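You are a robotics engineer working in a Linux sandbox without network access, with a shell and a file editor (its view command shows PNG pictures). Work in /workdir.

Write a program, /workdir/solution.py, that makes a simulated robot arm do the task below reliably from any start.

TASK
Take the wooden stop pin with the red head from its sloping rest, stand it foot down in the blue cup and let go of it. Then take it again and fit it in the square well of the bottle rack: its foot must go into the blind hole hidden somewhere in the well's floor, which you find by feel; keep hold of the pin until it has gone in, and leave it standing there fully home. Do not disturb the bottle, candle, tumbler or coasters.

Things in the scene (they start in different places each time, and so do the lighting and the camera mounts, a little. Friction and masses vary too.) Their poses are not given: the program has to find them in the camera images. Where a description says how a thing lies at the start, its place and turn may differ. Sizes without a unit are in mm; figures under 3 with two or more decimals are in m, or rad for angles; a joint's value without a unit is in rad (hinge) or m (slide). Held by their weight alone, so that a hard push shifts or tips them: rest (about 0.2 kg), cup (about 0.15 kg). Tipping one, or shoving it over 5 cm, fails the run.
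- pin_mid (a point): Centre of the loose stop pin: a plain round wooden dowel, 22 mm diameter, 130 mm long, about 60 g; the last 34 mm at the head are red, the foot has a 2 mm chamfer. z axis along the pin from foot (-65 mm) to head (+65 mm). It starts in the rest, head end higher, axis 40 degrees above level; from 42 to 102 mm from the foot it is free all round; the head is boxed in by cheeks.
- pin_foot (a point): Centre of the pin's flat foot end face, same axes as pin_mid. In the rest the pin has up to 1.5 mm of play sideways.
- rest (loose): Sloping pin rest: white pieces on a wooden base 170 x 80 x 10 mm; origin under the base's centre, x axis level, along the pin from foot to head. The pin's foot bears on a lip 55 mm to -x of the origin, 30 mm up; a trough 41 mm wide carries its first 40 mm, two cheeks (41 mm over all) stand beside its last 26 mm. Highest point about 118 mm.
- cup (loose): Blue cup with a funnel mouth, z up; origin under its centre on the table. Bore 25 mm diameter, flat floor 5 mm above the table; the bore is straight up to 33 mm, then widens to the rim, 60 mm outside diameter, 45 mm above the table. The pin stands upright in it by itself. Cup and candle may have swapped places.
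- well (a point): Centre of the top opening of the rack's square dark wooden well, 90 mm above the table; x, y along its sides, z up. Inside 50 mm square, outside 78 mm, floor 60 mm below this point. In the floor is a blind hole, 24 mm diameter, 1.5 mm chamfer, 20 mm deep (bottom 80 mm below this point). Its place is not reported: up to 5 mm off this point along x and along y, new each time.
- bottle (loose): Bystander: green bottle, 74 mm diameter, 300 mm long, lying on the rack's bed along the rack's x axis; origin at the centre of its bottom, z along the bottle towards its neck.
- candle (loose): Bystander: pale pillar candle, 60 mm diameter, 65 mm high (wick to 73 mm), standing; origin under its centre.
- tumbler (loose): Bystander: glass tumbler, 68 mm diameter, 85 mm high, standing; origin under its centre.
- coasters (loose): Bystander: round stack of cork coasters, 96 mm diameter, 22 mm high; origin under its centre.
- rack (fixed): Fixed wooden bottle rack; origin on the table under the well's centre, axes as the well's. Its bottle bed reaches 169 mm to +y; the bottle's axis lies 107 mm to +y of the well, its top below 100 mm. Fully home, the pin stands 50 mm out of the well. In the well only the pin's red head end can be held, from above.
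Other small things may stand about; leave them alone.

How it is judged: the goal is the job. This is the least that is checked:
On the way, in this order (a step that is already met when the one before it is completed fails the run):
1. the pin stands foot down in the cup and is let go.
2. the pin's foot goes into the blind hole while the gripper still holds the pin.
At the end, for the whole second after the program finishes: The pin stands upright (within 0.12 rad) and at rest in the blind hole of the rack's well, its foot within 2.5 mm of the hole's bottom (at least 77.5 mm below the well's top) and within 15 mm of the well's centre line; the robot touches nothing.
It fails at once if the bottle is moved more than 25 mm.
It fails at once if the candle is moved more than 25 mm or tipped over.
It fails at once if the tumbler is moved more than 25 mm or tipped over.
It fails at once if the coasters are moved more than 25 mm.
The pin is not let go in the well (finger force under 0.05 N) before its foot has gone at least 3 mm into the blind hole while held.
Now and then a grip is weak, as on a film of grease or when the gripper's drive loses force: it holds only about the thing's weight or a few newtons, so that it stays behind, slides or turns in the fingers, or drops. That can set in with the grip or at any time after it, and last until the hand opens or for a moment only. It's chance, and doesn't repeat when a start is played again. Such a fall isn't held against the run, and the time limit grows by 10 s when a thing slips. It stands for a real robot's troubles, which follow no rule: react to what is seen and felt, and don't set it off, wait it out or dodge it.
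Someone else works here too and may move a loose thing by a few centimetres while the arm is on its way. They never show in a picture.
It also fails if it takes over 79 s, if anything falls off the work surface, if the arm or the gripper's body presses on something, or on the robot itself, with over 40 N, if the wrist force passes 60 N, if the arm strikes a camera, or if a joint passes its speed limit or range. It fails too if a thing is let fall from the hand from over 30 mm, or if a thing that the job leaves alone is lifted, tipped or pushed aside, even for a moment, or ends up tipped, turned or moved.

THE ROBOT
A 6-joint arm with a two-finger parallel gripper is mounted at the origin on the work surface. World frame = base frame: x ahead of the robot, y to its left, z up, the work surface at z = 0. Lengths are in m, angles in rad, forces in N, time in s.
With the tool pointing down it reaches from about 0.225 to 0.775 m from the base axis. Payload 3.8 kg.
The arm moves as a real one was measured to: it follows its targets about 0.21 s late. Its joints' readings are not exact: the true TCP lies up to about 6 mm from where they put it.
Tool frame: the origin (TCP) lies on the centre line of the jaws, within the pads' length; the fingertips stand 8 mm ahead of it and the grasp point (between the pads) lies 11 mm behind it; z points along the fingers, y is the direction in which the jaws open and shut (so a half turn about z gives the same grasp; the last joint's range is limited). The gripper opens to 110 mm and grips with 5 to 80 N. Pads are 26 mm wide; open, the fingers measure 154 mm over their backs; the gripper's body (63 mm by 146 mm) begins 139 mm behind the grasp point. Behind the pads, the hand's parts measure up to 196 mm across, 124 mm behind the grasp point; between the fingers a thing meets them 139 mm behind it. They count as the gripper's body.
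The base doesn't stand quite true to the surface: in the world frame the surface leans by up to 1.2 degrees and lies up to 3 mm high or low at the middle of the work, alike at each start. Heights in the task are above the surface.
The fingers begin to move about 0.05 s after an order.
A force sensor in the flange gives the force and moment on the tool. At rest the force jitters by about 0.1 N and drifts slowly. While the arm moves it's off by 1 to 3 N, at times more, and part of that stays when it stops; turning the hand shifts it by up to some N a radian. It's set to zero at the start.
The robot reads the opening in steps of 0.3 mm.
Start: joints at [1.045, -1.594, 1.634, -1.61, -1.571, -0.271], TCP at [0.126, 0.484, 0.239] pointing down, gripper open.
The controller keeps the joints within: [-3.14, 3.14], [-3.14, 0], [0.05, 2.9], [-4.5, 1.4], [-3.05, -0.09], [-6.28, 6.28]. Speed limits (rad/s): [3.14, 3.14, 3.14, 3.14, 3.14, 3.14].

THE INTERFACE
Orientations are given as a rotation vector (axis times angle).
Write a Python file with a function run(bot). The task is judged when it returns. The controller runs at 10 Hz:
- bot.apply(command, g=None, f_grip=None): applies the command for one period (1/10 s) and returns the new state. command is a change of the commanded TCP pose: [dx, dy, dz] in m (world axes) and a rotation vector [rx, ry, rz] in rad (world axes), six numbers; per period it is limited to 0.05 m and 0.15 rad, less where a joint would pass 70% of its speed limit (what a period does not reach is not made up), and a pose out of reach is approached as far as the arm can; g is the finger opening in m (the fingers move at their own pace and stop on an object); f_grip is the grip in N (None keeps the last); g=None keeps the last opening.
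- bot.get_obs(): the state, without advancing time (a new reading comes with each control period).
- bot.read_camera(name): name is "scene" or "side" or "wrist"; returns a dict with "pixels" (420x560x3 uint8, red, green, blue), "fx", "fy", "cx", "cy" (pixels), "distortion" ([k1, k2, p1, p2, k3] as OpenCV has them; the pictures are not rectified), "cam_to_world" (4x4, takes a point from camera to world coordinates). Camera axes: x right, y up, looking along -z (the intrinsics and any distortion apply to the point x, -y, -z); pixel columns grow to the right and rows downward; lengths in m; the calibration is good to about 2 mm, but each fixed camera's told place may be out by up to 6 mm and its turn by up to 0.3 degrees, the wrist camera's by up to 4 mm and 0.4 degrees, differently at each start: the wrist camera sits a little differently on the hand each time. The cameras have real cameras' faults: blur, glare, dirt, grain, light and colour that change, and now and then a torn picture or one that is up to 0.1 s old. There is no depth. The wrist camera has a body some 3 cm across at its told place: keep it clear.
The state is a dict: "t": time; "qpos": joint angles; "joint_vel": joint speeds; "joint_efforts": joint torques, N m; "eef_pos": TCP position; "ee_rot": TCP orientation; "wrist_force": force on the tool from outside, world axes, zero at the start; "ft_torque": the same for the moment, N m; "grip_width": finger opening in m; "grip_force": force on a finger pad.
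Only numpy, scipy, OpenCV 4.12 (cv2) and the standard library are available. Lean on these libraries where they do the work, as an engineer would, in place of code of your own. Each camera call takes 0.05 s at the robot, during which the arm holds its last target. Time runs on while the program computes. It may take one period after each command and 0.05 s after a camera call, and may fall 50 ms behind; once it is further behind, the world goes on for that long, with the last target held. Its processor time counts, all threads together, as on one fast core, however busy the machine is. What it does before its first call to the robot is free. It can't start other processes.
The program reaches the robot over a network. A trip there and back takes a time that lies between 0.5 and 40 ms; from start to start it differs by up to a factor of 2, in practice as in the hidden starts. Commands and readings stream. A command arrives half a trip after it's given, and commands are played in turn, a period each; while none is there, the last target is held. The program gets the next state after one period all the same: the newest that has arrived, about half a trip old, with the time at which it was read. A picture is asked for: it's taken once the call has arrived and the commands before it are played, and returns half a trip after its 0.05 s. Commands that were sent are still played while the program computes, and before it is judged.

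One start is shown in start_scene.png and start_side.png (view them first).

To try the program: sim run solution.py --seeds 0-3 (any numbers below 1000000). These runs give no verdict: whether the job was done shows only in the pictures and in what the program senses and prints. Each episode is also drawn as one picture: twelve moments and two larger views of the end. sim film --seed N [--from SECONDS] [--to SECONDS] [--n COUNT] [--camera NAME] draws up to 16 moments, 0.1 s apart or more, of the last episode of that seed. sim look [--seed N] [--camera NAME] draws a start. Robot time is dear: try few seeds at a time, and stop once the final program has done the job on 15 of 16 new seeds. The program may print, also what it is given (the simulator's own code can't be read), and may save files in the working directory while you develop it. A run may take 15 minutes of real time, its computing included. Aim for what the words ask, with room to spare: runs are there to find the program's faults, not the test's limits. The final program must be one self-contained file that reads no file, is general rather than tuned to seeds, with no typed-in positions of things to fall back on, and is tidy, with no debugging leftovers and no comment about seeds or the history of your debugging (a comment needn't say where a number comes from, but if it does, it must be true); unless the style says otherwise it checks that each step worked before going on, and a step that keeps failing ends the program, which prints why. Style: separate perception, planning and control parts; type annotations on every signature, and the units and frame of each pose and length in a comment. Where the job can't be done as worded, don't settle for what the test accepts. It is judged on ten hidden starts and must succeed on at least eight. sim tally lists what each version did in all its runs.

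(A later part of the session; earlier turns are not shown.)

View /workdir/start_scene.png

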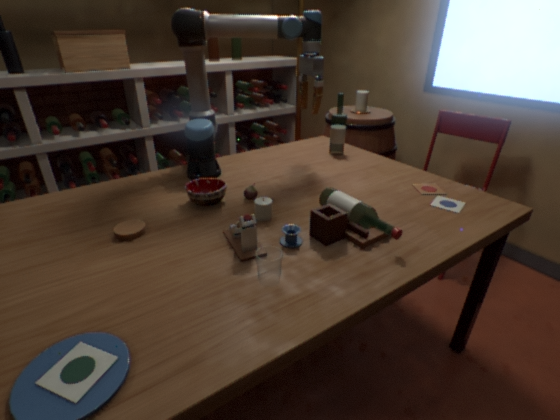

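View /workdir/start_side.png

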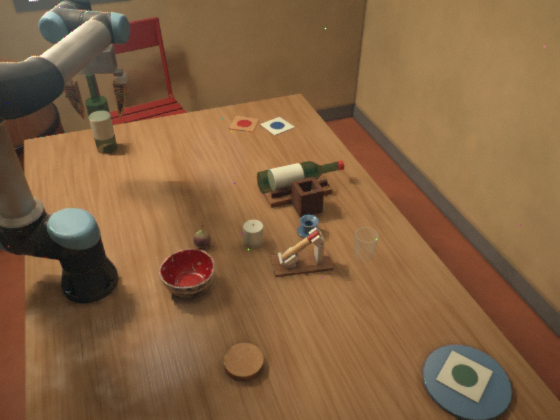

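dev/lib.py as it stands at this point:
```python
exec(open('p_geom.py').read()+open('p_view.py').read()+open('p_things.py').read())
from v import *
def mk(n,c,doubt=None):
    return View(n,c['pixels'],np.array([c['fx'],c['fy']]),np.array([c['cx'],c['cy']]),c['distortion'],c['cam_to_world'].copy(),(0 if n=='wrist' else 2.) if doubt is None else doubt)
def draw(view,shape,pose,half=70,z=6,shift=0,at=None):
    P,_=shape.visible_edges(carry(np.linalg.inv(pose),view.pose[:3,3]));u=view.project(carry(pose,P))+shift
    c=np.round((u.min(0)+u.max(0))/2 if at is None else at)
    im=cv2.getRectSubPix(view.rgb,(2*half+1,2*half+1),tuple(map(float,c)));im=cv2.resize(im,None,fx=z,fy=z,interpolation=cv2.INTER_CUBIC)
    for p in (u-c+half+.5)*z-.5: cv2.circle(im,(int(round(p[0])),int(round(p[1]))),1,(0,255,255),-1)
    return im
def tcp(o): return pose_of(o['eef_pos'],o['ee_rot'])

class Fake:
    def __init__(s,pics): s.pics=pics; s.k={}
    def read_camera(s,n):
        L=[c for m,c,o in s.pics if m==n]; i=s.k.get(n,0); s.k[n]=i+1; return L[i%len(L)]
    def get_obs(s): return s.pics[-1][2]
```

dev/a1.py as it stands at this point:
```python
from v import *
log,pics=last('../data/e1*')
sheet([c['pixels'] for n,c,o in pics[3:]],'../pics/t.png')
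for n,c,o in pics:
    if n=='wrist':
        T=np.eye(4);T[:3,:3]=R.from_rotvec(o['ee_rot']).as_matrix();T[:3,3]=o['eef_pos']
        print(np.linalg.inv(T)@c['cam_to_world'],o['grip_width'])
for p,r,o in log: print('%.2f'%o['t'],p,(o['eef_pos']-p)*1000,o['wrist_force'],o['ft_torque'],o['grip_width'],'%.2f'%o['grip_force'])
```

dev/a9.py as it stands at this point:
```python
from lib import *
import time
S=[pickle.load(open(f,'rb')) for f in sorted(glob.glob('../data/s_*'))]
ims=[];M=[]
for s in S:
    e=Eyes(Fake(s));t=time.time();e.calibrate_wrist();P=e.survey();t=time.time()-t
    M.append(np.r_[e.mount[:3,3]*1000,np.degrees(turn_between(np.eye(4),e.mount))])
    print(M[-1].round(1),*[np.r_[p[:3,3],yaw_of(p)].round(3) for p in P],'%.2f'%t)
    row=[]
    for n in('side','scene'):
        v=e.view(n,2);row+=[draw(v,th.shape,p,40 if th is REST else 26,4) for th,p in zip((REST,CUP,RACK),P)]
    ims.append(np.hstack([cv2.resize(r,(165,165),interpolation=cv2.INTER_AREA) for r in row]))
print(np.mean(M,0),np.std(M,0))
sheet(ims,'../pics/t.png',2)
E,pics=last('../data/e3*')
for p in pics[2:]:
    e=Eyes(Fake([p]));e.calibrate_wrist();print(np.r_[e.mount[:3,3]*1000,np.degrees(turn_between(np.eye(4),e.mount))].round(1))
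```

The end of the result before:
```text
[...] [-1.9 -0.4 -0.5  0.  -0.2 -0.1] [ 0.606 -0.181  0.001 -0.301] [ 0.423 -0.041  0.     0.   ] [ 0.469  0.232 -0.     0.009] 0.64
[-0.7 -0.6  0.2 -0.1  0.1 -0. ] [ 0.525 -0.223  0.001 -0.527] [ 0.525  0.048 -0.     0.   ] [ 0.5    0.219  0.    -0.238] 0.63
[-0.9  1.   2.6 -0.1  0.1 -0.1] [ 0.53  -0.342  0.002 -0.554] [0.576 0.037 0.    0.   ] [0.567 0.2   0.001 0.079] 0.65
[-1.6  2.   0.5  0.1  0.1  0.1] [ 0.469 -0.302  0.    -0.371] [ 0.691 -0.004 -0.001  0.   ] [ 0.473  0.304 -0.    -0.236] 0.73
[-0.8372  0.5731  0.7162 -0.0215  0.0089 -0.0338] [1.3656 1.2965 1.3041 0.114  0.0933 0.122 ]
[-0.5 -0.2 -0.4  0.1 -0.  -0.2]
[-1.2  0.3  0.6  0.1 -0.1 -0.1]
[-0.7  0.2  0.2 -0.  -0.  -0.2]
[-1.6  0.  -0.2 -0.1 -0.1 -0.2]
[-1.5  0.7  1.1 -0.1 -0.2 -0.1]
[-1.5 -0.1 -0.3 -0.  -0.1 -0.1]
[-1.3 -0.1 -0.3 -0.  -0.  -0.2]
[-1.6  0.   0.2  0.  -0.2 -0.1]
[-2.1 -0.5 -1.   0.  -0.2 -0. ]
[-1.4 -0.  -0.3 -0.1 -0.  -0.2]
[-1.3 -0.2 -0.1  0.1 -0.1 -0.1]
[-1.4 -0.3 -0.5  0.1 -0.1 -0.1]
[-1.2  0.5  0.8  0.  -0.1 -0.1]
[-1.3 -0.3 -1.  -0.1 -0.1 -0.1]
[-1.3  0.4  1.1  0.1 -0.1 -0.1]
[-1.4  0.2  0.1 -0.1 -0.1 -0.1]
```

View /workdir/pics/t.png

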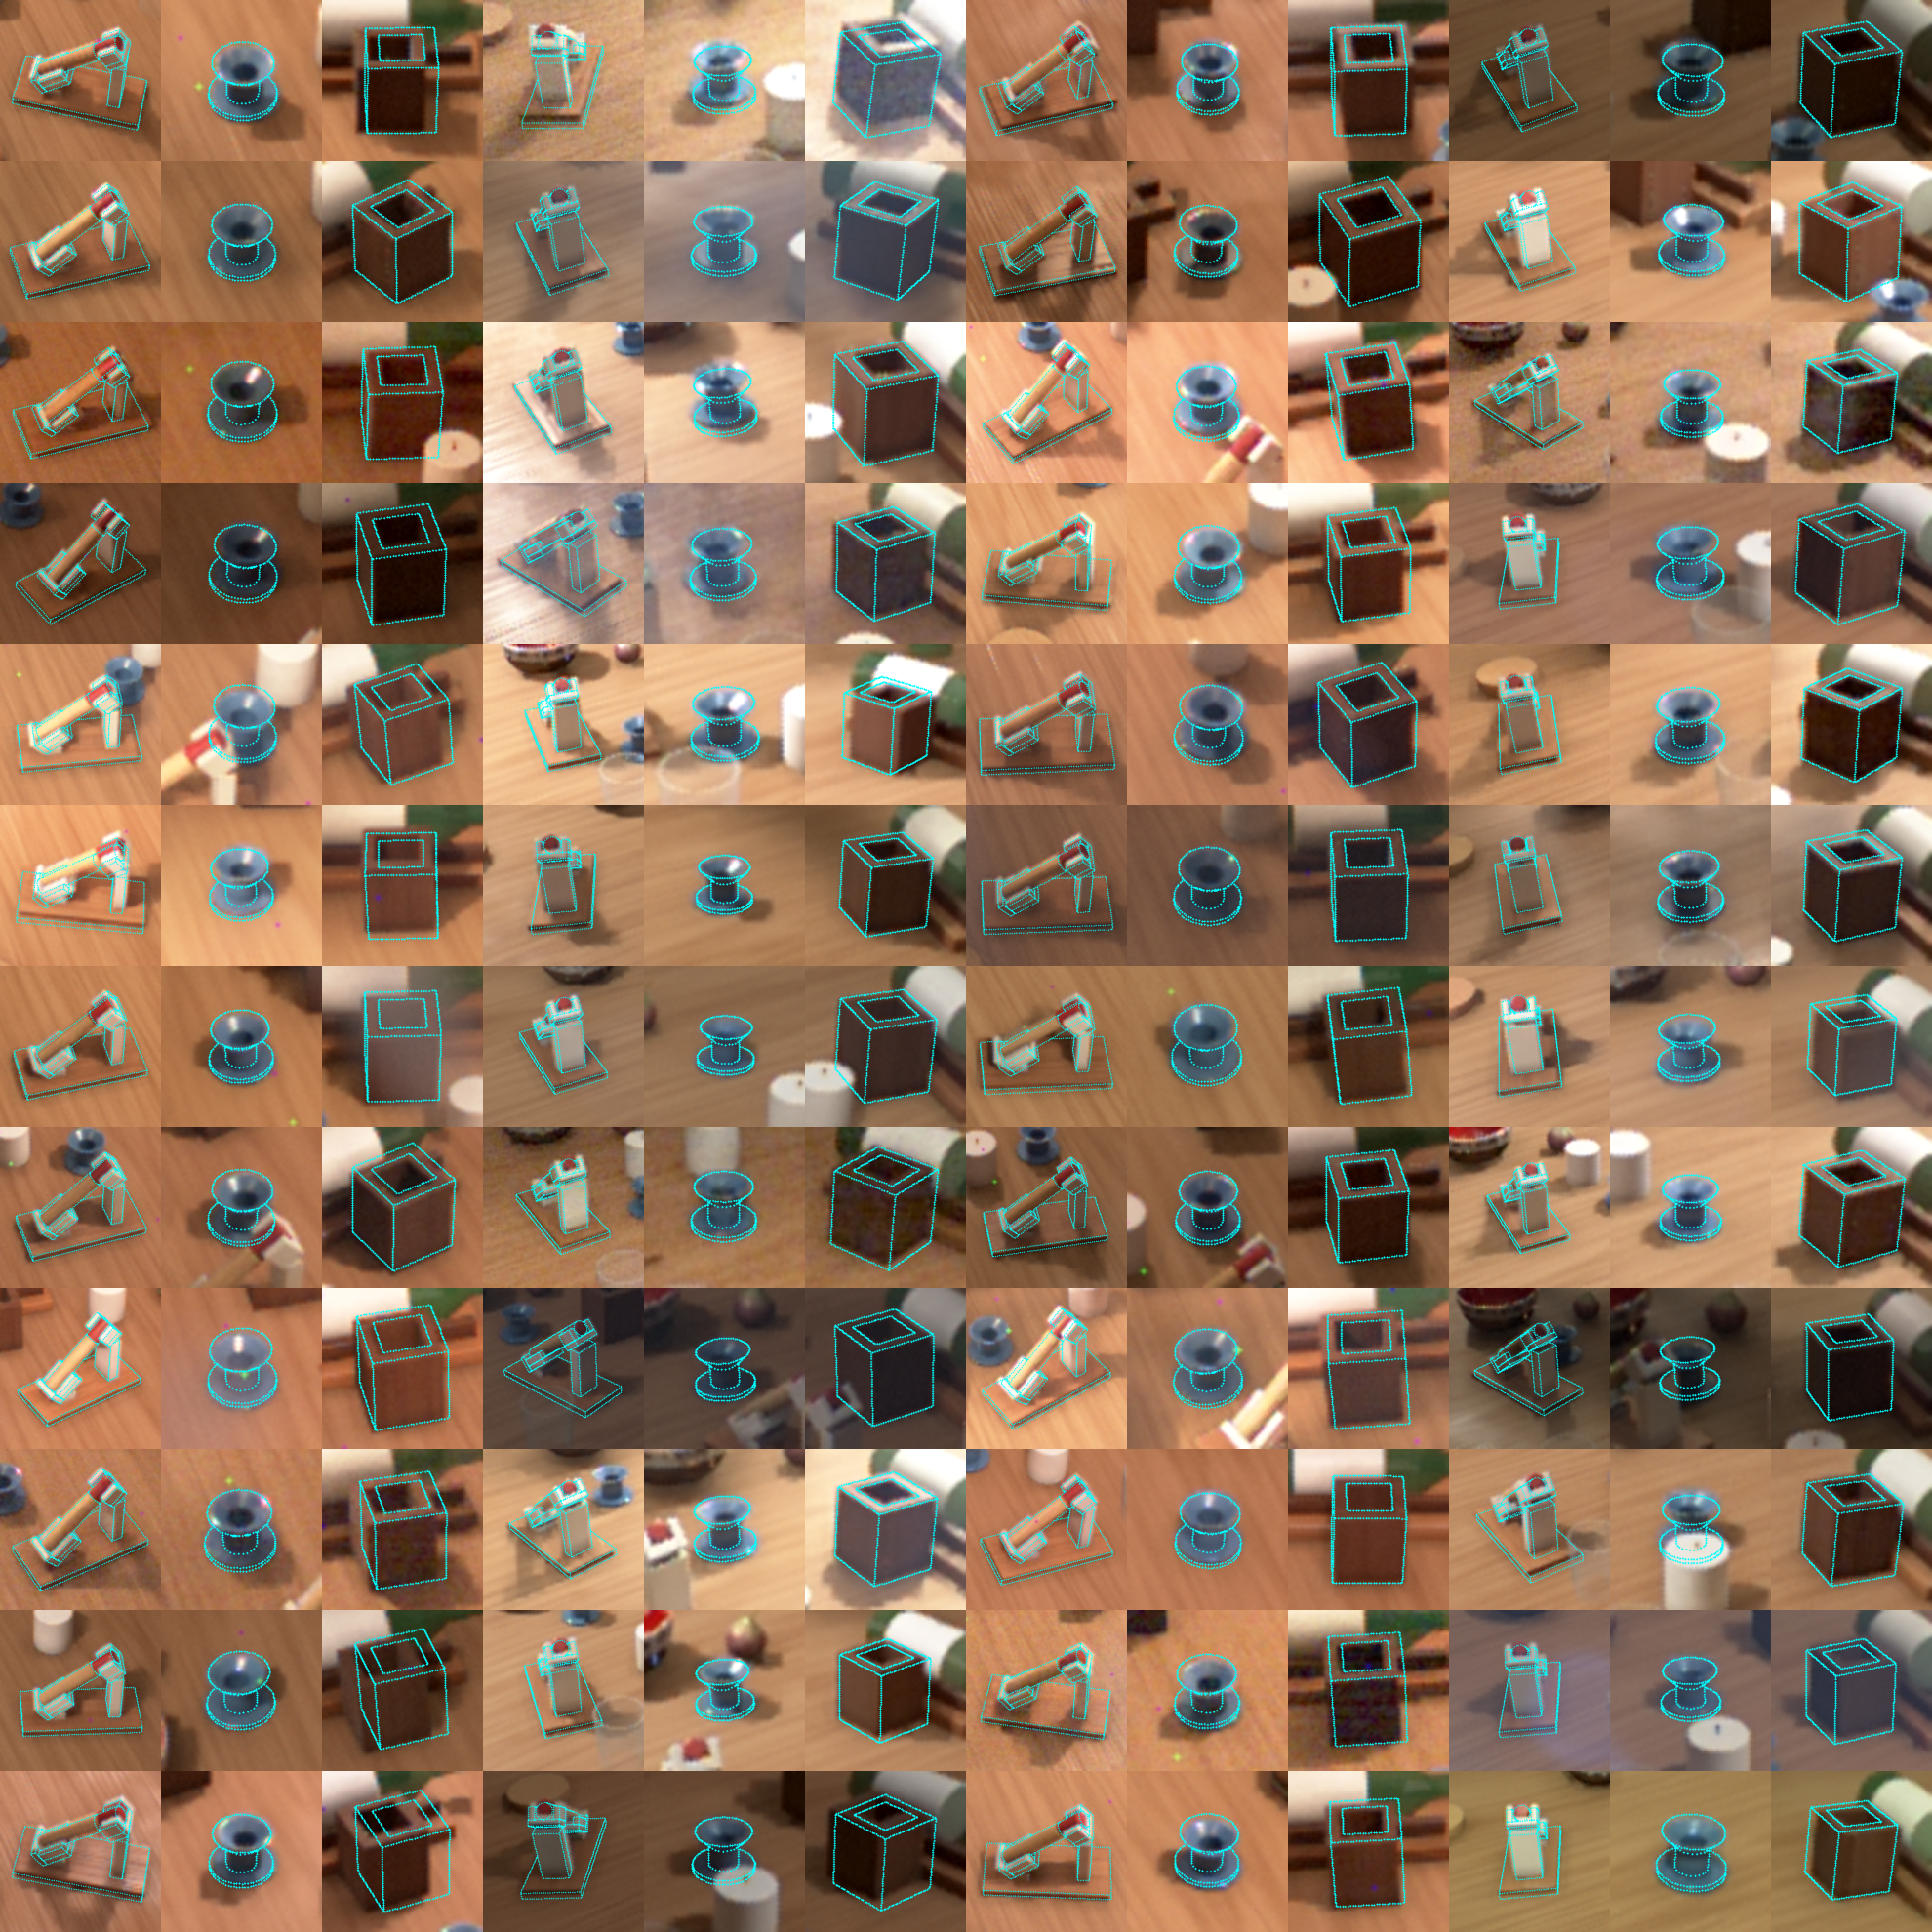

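```bash
cd /workdir/dev; cat > p_plan.py <<'EOF'

# ======================================================================================
# 3. PLANNING
# ======================================================================================

TRAVEL_HEIGHT = 0.140           # m, world frame: nothing on the table is taller than 0.125
SIDE_HOLD = 0.072               # m from the foot: the middle of what the pads can reach in the rest
HEAD_HOLD = 0.115               # m from the foot: the pads lie on the red head only
CAMERA_OFFSET = 0.074           # m, wrist camera from the tool's axis, towards tool -x
FLANGE_REACH = 0.333            # m from the TCP back to the arm's wrist centre


def hand_pose(grasp_point: Array, heading: float, lean: float = 0.0) -> Array:
    """TCP pose with the grasp point at `grasp_point` (m, world frame).

    The camera is on the side of `heading` (rad about world z); the fingers point down, turned
    by `lean` (rad) towards that heading.
    """
    turn = pose_of(rotvec=heading * UP) @ pose_of(rotvec=(0, np.pi - lean, 0))
    return shifted(turn, grasp_point + PAD_BACK * turn[:3, 2])


def heading_of(tool: Array) -> float:
    """The `heading` (rad) of a TCP pose, as in `hand_pose`."""
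    return float(np.arctan2(-tool[0, 1], tool[1, 1]))


def upright_hand(held: Array, foot: Array, heading: float) -> Array:
    """TCP pose that stands a pin (`held`: its pose in the tool frame) upright at `foot` (m, world)."""
    axis = held[:3, 2]
    tool = hand_pose(np.zeros(3), heading, float(np.arctan2(-axis[0], -axis[2])))
    return shifted(tool, foot - carry(tool, held[:3, 3]))


def hand_points(opening: float) -> Array:
    """Points (m, tool frame) on the outside of the fingers and the gripper at an opening (m)."""
    half = opening / 2
    sections = [(0.013, half + 0.002 + 0.3 * back, TIP_AHEAD - back) for back in np.arange(0, 0.13, 0.015)]
    sections += [(0.032, 0.098, -0.135), (0.032, 0.098, -0.165), (0.06, 0.073, -0.24), (0.06, 0.06, -0.33)]
    return np.array([(sx * x, sy * y, z) for x, y, z in sections
                     for sx in (-1, 1) for sy in (-1, -0.6, 0, 0.6, 1)])


def clearance(tool: Array, opening: float, blocks: Sequence[tuple[Array, Array, Array]]) -> float:
    """Least distance (m) of the hand from blocks, each a pose and two corners (m, in that pose)."""
    points = carry(tool, hand_points(opening))
    gaps = []
    for pose, low, high in blocks:
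        local = carry(np.linalg.inv(pose), points)
        outside = np.maximum(low - local, local - high)
        gaps.append((np.linalg.norm(np.maximum(outside, 0), axis=1) + np.minimum(outside.max(1), 0)).min())
    return float(min(gaps))


def tall_things(rest: Array, rack: Array) -> list[tuple[Array, Array, Array]]:
    """Blocks (as in `clearance`) around the rest, the well and the bottle."""
    return [(pose, np.array(low) * MM, np.array(high) * MM) for pose, low, high in (
        (rest, (15, -21, 0), (60, 21, 120)), (rest, (-70, -21, 0), (-10, 21, 60)),
        (rack, (-39, -39, 0), (39, 39, 90)), (rack, (-160, 65, 0), (180, 150, 100)))]


def strain(tool: Array) -> float:
    """How far (m) the arm's wrist centre is outside the ring in which the arm works with ease."""
    radius = norm((tool[:3, 3] - FLANGE_REACH * tool[:3, 2])[:2])
    return max(0.0, 0.32 - radius, radius - 0.72)


def best_heading(held: Array, foot: Array, heading: float, blocks: Sequence[tuple[Array, Array, Array]]) -> float:
    """Heading (rad) near the present one from which the hand best stands the pin at `foot` (m, world)."""
    def cost(candidate: float) -> float:
        tool = upright_hand(held, foot, candidate)
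        return 40 * strain(tool) + 150 * max(0.0, 0.03 - clearance(tool, 0.05, blocks)) + 0.3 * abs(candidate - heading)

    outward = np.arctan2(foot[1], foot[0])
    return min(outward + np.radians(np.arange(-100, 101, 10)), key=cost)

EOF
cat > p_ctl.py <<'EOF'

# ======================================================================================
# 4. CONTROL
# ======================================================================================

PERIOD = 0.1                    # s


class Arm:
    """Moves the TCP and the fingers, and keeps track of the commanded pose."""

    def __init__(self, bot: Any) -> None:
        self.bot = bot
        self.state = bot.get_obs()
        self.target = self.pose             # commanded TCP pose
        self.zero = np.zeros(3)             # N, world frame: force reading that means no contact

    @property
    def pose(self) -> Array:
        """Measured TCP pose."""
        return pose_of(self.state["eef_pos"], self.state["ee_rot"])

    @property
    def force(self) -> Array:
        """Contact force on the tool (N, world frame)."""
        return np.asarray(self.state["wrist_force"]) - self.zero

    @property
    def opening(self) -> float:
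        """Measured finger opening (m)."""
        return float(self.state["grip_width"])

    def step(self, target: Array | None = None, opening: float | None = None, grip: float | None = None) -> None:
        """Command a TCP pose, an opening (m) and a grip (N) for one period; None keeps the last."""
        target = self.target if target is None else target
        command = np.r_[target[:3, 3] - self.target[:3, 3], turn_between(self.target, target)]
        self.state, self.target = self.bot.apply(command, opening, grip), target

    def glide(self, goals: Sequence[Array], speed: float = 0.3, opening: float | None = None,
              stop: Callable[[], bool] = lambda: False) -> bool:
        """Command straight moves through poses, with rounded corners; False if `stop` ended it.

        `speed` is in m/s; turning is held to 1.1 rad/s.
        """
        path, start = [np.zeros(6)], self.target
        for goal in goals:
            leg = np.r_[goal[:3, 3] - start[:3, 3], turn_between(start, goal)]
            ...
EOF
cat > p_ctl.py <<'EOF'

# ======================================================================================
# 4. CONTROL
# ======================================================================================

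PERIOD = 0.1                    # s
TURN_SPEED = 1.1                # rad/s


def smooth_path(start: Array, goals: Sequence[Array], speed: float) -> list[Array]:
    """TCP poses, one per period, along straight legs through `goals` at up to `speed` (m/s).

    A moving average over the steps gives the path gentle starts, corners and stops.
    """
    corners = np.array([np.r_[pose[:3, 3], turn_between(start, pose)] for pose in [start, *goals]])
    legs = np.diff(corners, axis=0)
    durations = np.maximum(np.linalg.norm(legs[:, :3], axis=1) / speed,
                           np.linalg.norm(legs[:, 3:], axis=1) / TURN_SPEED) + 1e-6
    arrivals = np.r_[0, np.cumsum(durations)]
    window = 4 if speed > 0.2 and arrivals[-1] > 0.3 else 2
    times = np.arange(2 - window, np.ceil(arrivals[-1] / PERIOD) + window) * PERIOD
    rows = np.column_stack([np.convolve(np.interp(times, arrivals, column), np.ones(window) / window, "valid")
                            for column in corners.T])
    return [pose_of(row[:3], row[3:]) @ shifted(start, -start[:3, 3]) for row in rows]


class Arm:
    """Moves the TCP and the fingers, and keeps track of the commanded pose."""

    def __init__(self, bot: Any) -> None:
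        self.bot = bot
        self.state = bot.get_obs()
        self.target = self.pose             # commanded TCP pose
        self.zero = np.zeros(3)             # N, world frame: force reading that means no contact

    @property
    def pose(self) -> Array:
        """Measured TCP pose."""
        return pose_of(self.state["eef_pos"], self.state["ee_rot"])

    @property
    def force(self) -> Array:
        """Contact force on the tool (N, world frame)."""
        return np.asarray(self.state["wrist_force"]) - self.zero

    @property
    def opening(self) -> float:
        """Measured finger opening (m)."""
        return float(self.state["grip_width"])

    def step(self, target: Array | None = None, opening: float | None = None, grip: float | None = None) -> None:
        """Command a TCP pose, an opening (m) and a grip (N) for one period; None keeps the last."""
        target = self.target if target is None else target
        command = np.r_[target[:3, 3] - self.target[:3, 3], turn_between(self.target, target)]
        self.state, self.target = self.bot.apply(command, opening, grip), target

    def follow(self, goals: Sequence[Array], speed: float = 0.35, opening: float | None = None) -> None:
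        """Command a path through TCP poses at up to `speed` (m/s), without waiting for the arm."""
        for pose in smooth_path(self.target, goals, speed):
            self.step(pose, opening)

    def settle(self, within: float = 0.5 * MM) -> None:
        """Wait until the arm is `within` (m) of its target, or has stopped."""
        for _ in range(10):
            if norm(self.pose[:3, 3] - self.target[:3, 3]) < within and norm(turn_between(self.pose, self.target)) < 4 * within:
                return
            self.step()

    def move(self, goals: Sequence[Array], speed: float = 0.35, opening: float | None = None) -> None:
        """Go through TCP poses in free space and come to rest at the last."""
        self.follow(goals, speed, opening)
        self.settle()

    def tare(self, periods: int = 3) -> None:
        """Take the present force reading as no contact."""
        readings = []
        for _ in range(periods):
            self.step()
            readings.append(self.state["wrist_force"])
        self.zero = np.mean(readings, 0)

    def fingers(self, opening: float, grip: float | None = None) -> None:
        """Move the fingers to an opening (m) or onto a thing with a grip (N), and wait for them."""
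        self.step(None, opening, grip)
        for _ in range(12):
            before = self.opening
            self.step()
            if abs(self.opening - before) < 0.5 * MM:
                return

EOF
cat > p_job.py <<'EOF'

def run(bot):
    arm,eyes=Arm(bot),Eyes(bot)
    T=lambda *a: print('%.1f'%bot.get_obs()['t'],*a)
    np.set_printoptions(precision=4,suppress=True,linewidth=200)
    def desc(f): return np.r_[f.pose[:3,3],yaw_of(f.pose)],{k:round(v,2) for k,v in f.support.items()},f.count,{k:v.round(1) for k,v in f.shift.items()}
    eyes.calibrate_wrist(); rest,cup,rack=eyes.survey(); T('survey')
    for k in range(2):
        pin=rest@PIN_IN_REST; g=hand_pose(along_pin(pin,72)[0],yaw_of(rest))
        arm.move([shifted(g,(0,0,.08))],opening=.08)
        s,f=eyes.locate(REST,rest,eyes.all_views()); T('rest',s,*desc(f)); rest=f.pose
    eyes.align_fixed(f)
    pin=rest@PIN_IN_REST; g=hand_pose(along_pin(pin,72)[0],yaw_of(rest))
    arm.move([g],.12,.055); arm.fingers(0,30); T('grip',arm.opening,arm.state['grip_force'])
    held=np.linalg.inv(arm.pose)@pin
    def inhand(held):
        V=eyes.all_views()
        f=EdgeFitter(PIN,arm.pose@held,motions(.003,.0005,.004,0,.04,0),V,(0,0,.07)).solve(14)
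        h=np.linalg.inv(arm.pose)@f.pose; T('inhand',held[:3,3],held[:3,2],h[:3,3],h[:3,2],*desc(f)[1:]); return h
    arm.move([shifted(g,(0,0,.12))],.2)
    inhand(held)
    hd=best_heading(held,carry(cup,(0,0,CUP_FLOOR)),yaw_of(rest),tall_things(rest,rack)); T('heading',hd)
    arm.move([upright_hand(held,cup[:3,3]+.13*UP,hd)],.3)
    inhand(held)
    s,f=eyes.locate(CUP,cup,eyes.all_views()); T('cup',s,*desc(f)); cup=f.pose
    arm.move([upright_hand(held,cup[:3,3]+.055*UP,hd)],.15); arm.tare()
    inhand(held)
    for i in range(60):
        arm.step(shifted(arm.target,(0,0,-.0015)))
        if norm(arm.force)>4: break
    T('touch',arm.force,carry(arm.pose,held[:3,3])-cup[:3,3])
    for i in range(4): arm.step(); T(arm.force,(arm.pose-arm.target)[:3,3],arm.state['grip_force'])
    arm.step(shifted(arm.target,(0,0,.003)));arm.step()
    arm.fingers(.055)
    arm.move([shifted(arm.target,(0,0,.09)),hand_pose(cup[:3,3]+.185*UP,hd)],.3,.08)
    s,f=eyes.locate(CUP_WITH_PIN,cup,eyes.all_views()); T('cup+pin',s,*desc(f)); cup=f.pose
    pin=cup@pose_of(rotvec=hd*UP)@PIN_IN_CUP
    g=hand_pose(along_pin(pin,115)[0],hd)
    arm.move([g],.12,.05); arm.fingers(0,30); T('grip',arm.opening,arm.state['grip_force'])
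    held=np.linalg.inv(arm.pose)@pin; held[1,3]=0
    arm.move([shifted(g,(0,0,.14))],.2)
    inhand(held)
    d=np.array([np.cos(hd),np.sin(hd),0])
    arm.move([upright_hand(held,rack[:3,3]+.135*UP-.074*d,hd)],.3)
    inhand(held)
    s,f=eyes.locate(RACK,rack,eyes.all_views(),.03); T('rack',s,*desc(f)); rack=f.pose
    arm.move([upright_hand(held,rack[:3,3]+.135*UP,hd),upright_hand(held,rack[:3,3]+.042*UP,hd)],.15); arm.tare()
    inhand(held)
    top=arm.target
    for off in [(0,0),(5,5),(-5,5),(-5,-5),(5,-5)]:
        arm.move([shifted(top,np.r_[off,0]*MM)]);arm.tare(); t0=np.array(arm.state['ft_torque'])
        for i in range(45):
            arm.step(shifted(arm.target,(0,0,-.001)))
            if norm(arm.force)>3: break
        T('touch',off,arm.force,carry(arm.pose,held[:3,3])-rack[:3,3])
        for i in range(4): arm.step(); T('   ',arm.force,arm.state['ft_torque']-t0,(arm.pose-arm.target)[:3,3],arm.state['grip_force'])
        eyes.wrist_view()
        arm.move([shifted(top,np.r_[off,0]*MM)],.1)
    inhand(held)
EOF
cat > rec.py <<'EOF'

_run=run
class _Rec:
    def __init__(s,b): s.b=b; s.log=[]; s.pics=[]
    def apply(s,c,g=None,f_grip=None):
        o=s.b.apply(c,g,f_grip); s.log.append((np.array(c),g,f_grip,o)); return o
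    def get_obs(s): return s.b.get_obs()
    def read_camera(s,n):
        c=s.b.read_camera(n); s.pics.append((n,c,s.b.get_obs())); return c
_fits=[]
_solve=EdgeFitter.solve
def _s(self,reach=14.):
    f=_solve(self,reach)
    nm=[k for k,v in globals().items() if v is self.shape or (isinstance(v,Thing) and v.shape is self.shape)]
    _fits.append(dict(t=_R.get_obs()['t'],obs=_R.get_obs(),name=nm[0] if nm else 'hand',guess=self.guess,motions=self.motions,pivot=self.pivot,reach=reach,fit=dict(vars(f)),views=[{k:getattr(v,k) for k in('name','rgb','focal','centre','distortion','pose','doubt','clear')} for v in self.views]))
    return f
EdgeFitter.solve=_s
def run(bot):
    import pickle,time
    global _R
    _R=_Rec(bot)
    try: _run(_R)
    finally:
        key='%d'%int(abs(_R.pics[-1][1]['fx'])*0+abs([c for n,c,o in _R.pics if n=='side'][0]['cam_to_world'][0,3])*1e6)
        print('rec',key)
        pickle.dump(dict(log=_R.log,fits=_fits,pics=_R.pics),open('data/r_%s.pkl'%key,'wb'))
EOF
cat > build.sh <<'EOF'
cd /workdir/dev; cat p_geom.py p_view.py p_things.py p_plan.py p_ctl.py p_job.py > ../solution.py; cat ../solution.py rec.py > trial.py
EOF
cat > show.py <<'EOF'
from lib import *
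import sys
r=pickle.load(open('../data/r_%s.pkl'%sys.argv[1],'rb'))
t0=float(sys.argv[2]) if len(sys.argv)>2 else 0; t1=float(sys.argv[3]) if len(sys.argv)>3 else 999
ims=[]
for f in r['fits']:
    if f['name']=='hand' or f['views'][0]['name']!='wrist' or not t0<=f['t']<=t1: continue
    sh=globals()[f['name']]; sh=getattr(sh,'shape',sh)
    V=[View(**v) for v in f['views']]
    a=cv2.resize(draw(V[0],sh,f['fit']['pose'],75,4),(400,400),interpolation=cv2.INTER_AREA)
    b=[cv2.resize(draw(v,sh,f['fit']['pose'],33,6,f['fit']['shift'][v.name]),(200,200),interpolation=cv2.INTER_AREA) for v in V[1:]]
    b=(b+[np.zeros((200,200,3),np.uint8)]*2)[:2]
    a=np.hstack([a,np.vstack(b)]);cv2.putText(a,'%s %.1f'%(f['name'],f['t']),(5,15),0,.5,(255,255,0),1);ims.append(a)
sheet(ims,'../pics/t.png',3)
EOF
sh build.sh; cd ..; sim run dev/trial.py --seeds 3
```

```text
seed 3: stopped at 44.44 s: the program stopped with an error, or used up its computing time (44.44 s, 0.42 s of it while the program computed)
  peaks (forces smoothed over 0.04 s; joint_speed as a share of its limit): {'wrist_N': 26.86, 'joint_speed': 0.34}; upsets: ['cup was moved 25 mm at 9.1 s']
  printed:
    Traceback (most recent call last):
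      File "/workdir/dev/trial.py", line 817, in run
        pickle.dump(dict(log=_R.log,fits=_fits,pics=_R.pics),open('data/r_%s.pkl'%key,'wb'))
        ~~~~~~~~~~~^^^^^^^^^^^^^^^^^^^^^^^^^^^^^^^^^^^^^^^^^^^^^^^^^^^^^^^^^^^^^^^^^^^^^^^^^
    OSError: [Errno 27] File too large
    0.6 survey
    4.3 rest 1.935214638710022 [ 0.5663 -0.2515  0.0052 -0.0861] {'wrist': 0.46, 'scene': 0.64, 'side': 0.65} {'wrist': 712, 'scene': 342, 'side': 384} {'wrist': array([0., 0.]), 'scene': array([-1.4,  1.1]), 'side': array([1.5, 2.5])}
    5.2 rest 1.9126479625701904 [ 0.5662 -0.2515  0.0053 -0.0858] {'wrist': 0.46, 'scene': 0.63, 'side': 0.64} {'wrist': 712, 'scene': 342, 'side': 384} {'wrist': array([0., 0.]), 'scene': array([-1.4,  1.2]), 'side': array([1.6, 2.5])}
    6.7 grip 0.018975 29.998641054262407
    8.2 inhand [0.0552 0.     0.0353] [-0.7661 -0.0001 -0.6428] [ 0.0573 -0.0003  0.0381] [-0.7666 -0.0001 -0.6421] {'wrist': 0.62, 'scene': 0.74, 'side': 0.68} {'wrist': 64, 'scene': 74, 'side': 74} {'wrist': array([0., 0.]), 'scene': array([-0.3, -1.4]), 'side': array([ 0.6, -0.8])}
    8.2 heading 1.5024665459790014
    10.9 inhand [0.0552 0.     0.0353] [-0.7661 -0.0001 -0.6428] [ 0.0569 -0.0005  0.0388] [-0.7654 -0.0001 -0.6436] {'wrist': 0.76, 'scene': 0.65, 'side': 0.12} {'wrist': 64, 'scene': 73, 'side': 74} {'wrist': array([0., 0.]), 'scene': array([-0.1, -1.2]), 'side': array([-1.2, -1.4])}
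    11.3 cup 0.20586398243904114 [0.6624 0.0973 0.0003 0.    ] {'wrist': 0.56, 'scene': 0.78, 'side': 0.86} {'wrist': 62, 'scene': 115, 'side': 109} {'wrist': array([0., 0.]), 'scene': array([ 0.7, -0.2]), 'side': array([ 0.7, -0.7])}
    13.0 inhand [0.0552 0.     0.0353] [-0.7661 -0.0001 -0.6428] [ 0.0575 -0.0005  0.0381] [-0.7698 -0.0001 -0.6382] {'wrist': 0.82, 'scene': 0.65, 'side': 0.42} {'wrist': 63, 'scene': 74, 'side': 74} {'wrist': array([0., 0.]), 'scene': array([-0.1, -0.5]), 'side': array([-1.4, -2.2])}
    16.5 touch [-2.2641  0.2146 12.2736] [0.0003 0.0002 0.006 ]
    16.6 [-4.2236  0.2543 21.378 ] [0.0008 0.0004 0.0031] 30.01718133687973
    16.7 [-4.9562 -0.0024 26.2213] [0.001  0.0005 0.0029] 30.027388825983508
    16.8 [-4.0342  0.4036 25.5823] [0.0011 0.0005 0.0027] 30.028786773764296
    16.9 [-4.731   0.2691 27.2221] [0.0012 0.0005 0.0027] 30.032392907742178
    19.8 cup+pin 1.343727469444275 [0.6621 0.0972 0.     0.    ] {'wrist': 0.66, 'scene': 0.75, 'side': 0.85} {'wrist': 238, 'scene': 165, 'side': 160} {'wrist': array([0., 0.]), 'scene': array([ 1. , -0.1]), 'side': array([ 0.8, -0.8])}
    21.2 grip 0.01863 29.99972623307258
    22.8 inhand [0.     0.     0.1041] [-0.     -0.0002 -1.    ] [ 0.0023 -0.0004  0.1039] [-0.0209 -0.0002 -0.9998] {'wrist': 0.66, 'scene': 0.61, 'side': 0.7} {'wrist': 56, 'scene': 74, 'side': 74} {'wrist': array([0., 0.]), 'scene': array([ 0.7, -0.3]), 'side': array([ 0.7, -0.8])}
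    24.3 inhand [0.     0.     0.1041] [-0.     -0.0002 -1.    ] [ 0.0021 -0.      0.1033] [-0.022  -0.0002 -0.9998] {'wrist': 0.63, 'scene': 0.66, 'side': 0.8} {'wrist': 54, 'scene': 74, 'side': 74} {'wrist': array([0., 0.]), 'scene': array([ 1.2, -0.3]), 'side': array([ 0.3, -0.6])}
    24.7 rack 1.5406781435012817 [ 0.5585  0.1036 -0.0017  0.072 ] {'wrist': 0.51, 'scene': 0.77, 'side': 0.77} {'wrist': 172, 'scene': 157, 'side': 157} {'wrist': array([0., 0.]), 'scene': array([ 1. , -0.2]), 'side': array([ 0.9, -1. ])}
    27.0 inhand [0.     0.     0.1041] [-0.     -0.0002 -1.    ] [-0.0056 -0.0006  0.1013] [ 0.061  -0.0002 -0.9981] {'wrist': 0.45, 'scene': 0.63, 'side': 0.68} {'wrist': 63, 'scene': 74, 'side': 74} {'wrist': array([0., 0.]), 'scene': array([1. , 0.1]), 'side': array([ 1.1, -0.8])}
    28.9 touch (0, 0) [-1.6721  0.1005 10.3799] [ 0.0004 -0.0001  0.0304]
    29.0     [-2.7328 -0.0685 16.9783] [0.0389 1.0492 0.0002] [ 0.0006 -0.      0.0021] 30.030153204511407
    29.1     [-3.1383 -0.4283 20.3297] [ 0.0448  1.2479 -0.0009] [ 0.0008 -0.      0.0019] 30.047003761314954
    29.2     [-3.6735  0.0965 21.4627] [ 0.0551  1.3456 -0.0088] [ 0.0009 -0.      0.0019] 30.058504901379592
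    29.3     [-3.9255 -0.1228 21.3067] [ 0.0616  1.3957 -0.0035] [ 0.0009 -0.      0.0018] 30.02955398706945
    32.4 touch (5, 5) [-2.2817 -0.1679 12.2193] [0.0054 0.005  0.0305]
    32.5     [-3.5985 -0.0347 20.1005] [0.0843 1.3818 0.0021] [ 0.0007 -0.      0.0023] 30.042926396999974
    32.6     [-3.8836 -0.0404 23.2933] [0.1007 1.5225 0.0001] [0.0009 0.     0.0022] 30.02049743103271
    32.7     [-4.2347 -0.1282 24.9847] [ 0.105   1.6087 -0.0013] [0.001  0.     0.0021] 30.04046579982969
    32.8     [-4.6356 -0.1665 25.5141] [ 0.1149  1.6604 -0.0068] [0.001  0.     0.0021] 30.044473989255494
    35.9 touch (-5, 5) [-1.3815 -0.0475  9.627 ] [-0.0047  0.005   0.0303]
    36.0     [-2.3783 -0.0546 17.6658] [-0.1535  1.0275  0.0104] [ 0.0006 -0.0001  0.0021] 30.015685906691942
    36.1     [-3.2475 -0.5661 20.7209] [-0.1926  1.255   0.0137] [ 0.0008 -0.0001  0.0019] 30.0300881666044
    36.2     [-3.3723 -0.2679 22.1056] [-0.2066  1.3647  0.008 ] [ 0.0009 -0.0001  0.0019] 30.03884484322043
    36.3     [-3.495  -0.4534 22.8526] [-0.2079  1.4016  0.0077] [ 0.001  -0.0001  0.0019] 30.04316618622397
    39.4 touch (-5, -5) [-0.7019  1.1503  8.745 ] [-0.0047 -0.005   0.0303]
    39.5     [-1.5104  1.2574 15.7721] [ 0.3964  0.8133 -0.014 ] [0.0005 0.0001 0.002 ] 30.04759047209518
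    39.6     [-2.3609  1.6188 19.0791] [ 0.4932  1.0076 -0.0119] [0.0007 0.0002 0.0018] 30.02112008687618
    39.7     [-2.6598  1.384  20.1919] [ 0.5334  1.088  -0.018 ] [0.0008 0.0002 0.0017] 30.02643884574354
    39.8     [-2.8527  1.4799 20.7669] [ 0.5445  1.1148 -0.0172] [0.0009 0.0002 0.0017] 30.02795223153953
    42.9 touch (5, -5) [-2.2556  0.6494 12.8689] [ 0.0055 -0.005   0.0306]
    43.0     [-3.7539  0.6597 21.2344] [ 0.2022  1.4388 -0.0042] [0.0007 0.     0.0023] 30.02309543591764
    43.1     [-4.383   0.7514 24.9879] [ 0.2458  1.668  -0.01  ] [0.0009 0.     0.0023] 30.04769326391397
    43.2     [-4.6071  0.7835 26.3762] [ 0.2607  1.7549 -0.0125] [0.001  0.0001 0.0022] 30.066582562867552
    43.3     [-4.4198  1.0375 26.3705] [ 0.2712  1.7701 -0.0081] [0.001  0.0001 0.0022] 30.079534393153153
    44.4 inhand [0.     0.     0.1041] [-0.     -0.0002 -1.    ] [ 0.0042 -0.0011  0.1026] [-0.0393 -0.0002 -0.9992] {'wrist': 0.67, 'scene': 0.56, 'side': 0.66} {'wrist': 49, 'scene': 74, 'side': 74} {'wrist': array([0., 0.]), 'scene': array([0.7, 0.1]), 'side': array([ 1.3, -0.8])}
    rec 133276
seed 3 drawn, picture: /workdir/pics/film_27_3.png
1 run
```

View /workdir/pics/film_27_3.png

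```bash
cd /workdir; ls -la data | tail -30 | grep -v s_; df -h . | tail -1
```

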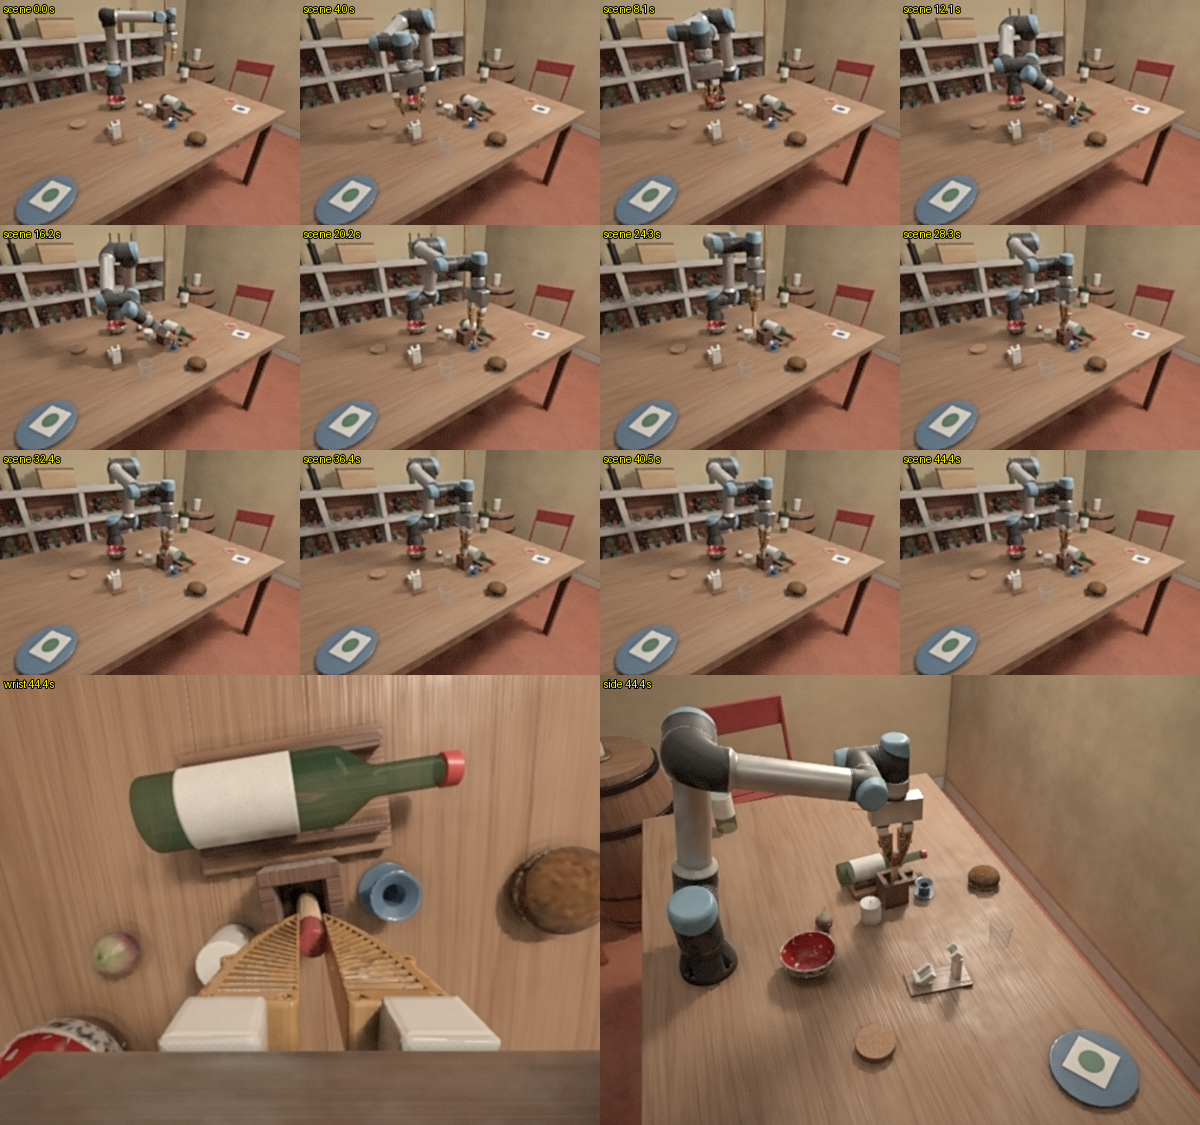

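```text
total 167772
drwxr-xr-x 2 agent agent     4096 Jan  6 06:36 .
drwxr-xr-x 5 agent agent     4096 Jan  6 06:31 ..
-rw-r--r-- 1 agent agent  7124551 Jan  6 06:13 e1_1799215990492.pkl
-rw-r--r-- 1 agent agent 12716386 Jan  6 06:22 e3_1799216564377.pkl
-rw-r--r-- 1 agent agent 67108864 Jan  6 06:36 r_133276.pkl
/dev/vda        252G  2.2G   79G   3% /
```

```bash
cd /workdir/dev; rm ../data/r_*; python3 - <<'EOF'
s=open('rec.py').read()
s=s.replace("views=[{k:getattr(v,k) for k in('name','rgb','focal','centre','distortion','pose','doubt','clear')} for v in self.views]","views=self.views")
s=s.replace("pickle.dump(dict(log=_R.log,fits=_fits,pics=_R.pics),open('data/r_%s.pkl'%key,'wb'))","""memo={}
        for f in _fits: f['views']=[memo.setdefault(id(v),dict({k:getattr(v,k) for k in('name','rgb','focal','centre','distortion','pose','doubt')},clear=np.packbits(v.clear>0))) for v in f['views']]
        pickle.dump(dict(log=_R.log,fits=_fits),open('data/r_%s.pkl'%key,'wb'))""")
open('rec.py','w').write(s)
s=open('show.py').read()
s=s.replace("View(**v)","unpack(v)")
open('show.py','w').write(s)
open('lib.py','a').write('''
def unpack(v): return View(**dict(v,clear=np.unpackbits(v['clear']).reshape(420,560).astype(np.float32)))
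''')
EOF
cat > a10.py <<'EOF'
from lib import *
E,pics=last('../data/e3*')
e=Eyes(Fake([pics[2]]));e.calibrate_wrist()
ims=[]
for i in (3,4,5,7):
    e.bot=Fake([pics[i]]);v=e.wrist_view()
    f=EdgeFitter(RACK.shape,pose_of((.558,.103,0),(0,0,.07)),motions(.003,.003,.004,0,0,.03),[v]).solve()
    xs=np.arange(-30,30.01,.125)*MM;X,Y=np.meshgrid(xs,-xs)
    im=sample(v.rgb,v.project(np.dstack([X,Y,X*0+.03])+f.pose[:3,3]))
    im=(np.clip(im/50.,0,1)**.7*255).astype(np.uint8)
    for k in range(0,481,40): im[k,::4]=(0,255,0);im[::4,k]=(0,255,0)
    cv2.circle(im,(240,240),96,(0,255,255),1)
    print(f.pose[:3,3]);ims.append(im)
sheet(ims,'../pics/t.png',4)
EOF
python3 a10.py
```

View /workdir/pics/t.png

```text
[ 0.5582  0.102  -0.0043]
[ 0.5584  0.1019 -0.0037]
[ 0.5575  0.1035 -0.0016]
[ 0.5576  0.1033 -0.0016]
```

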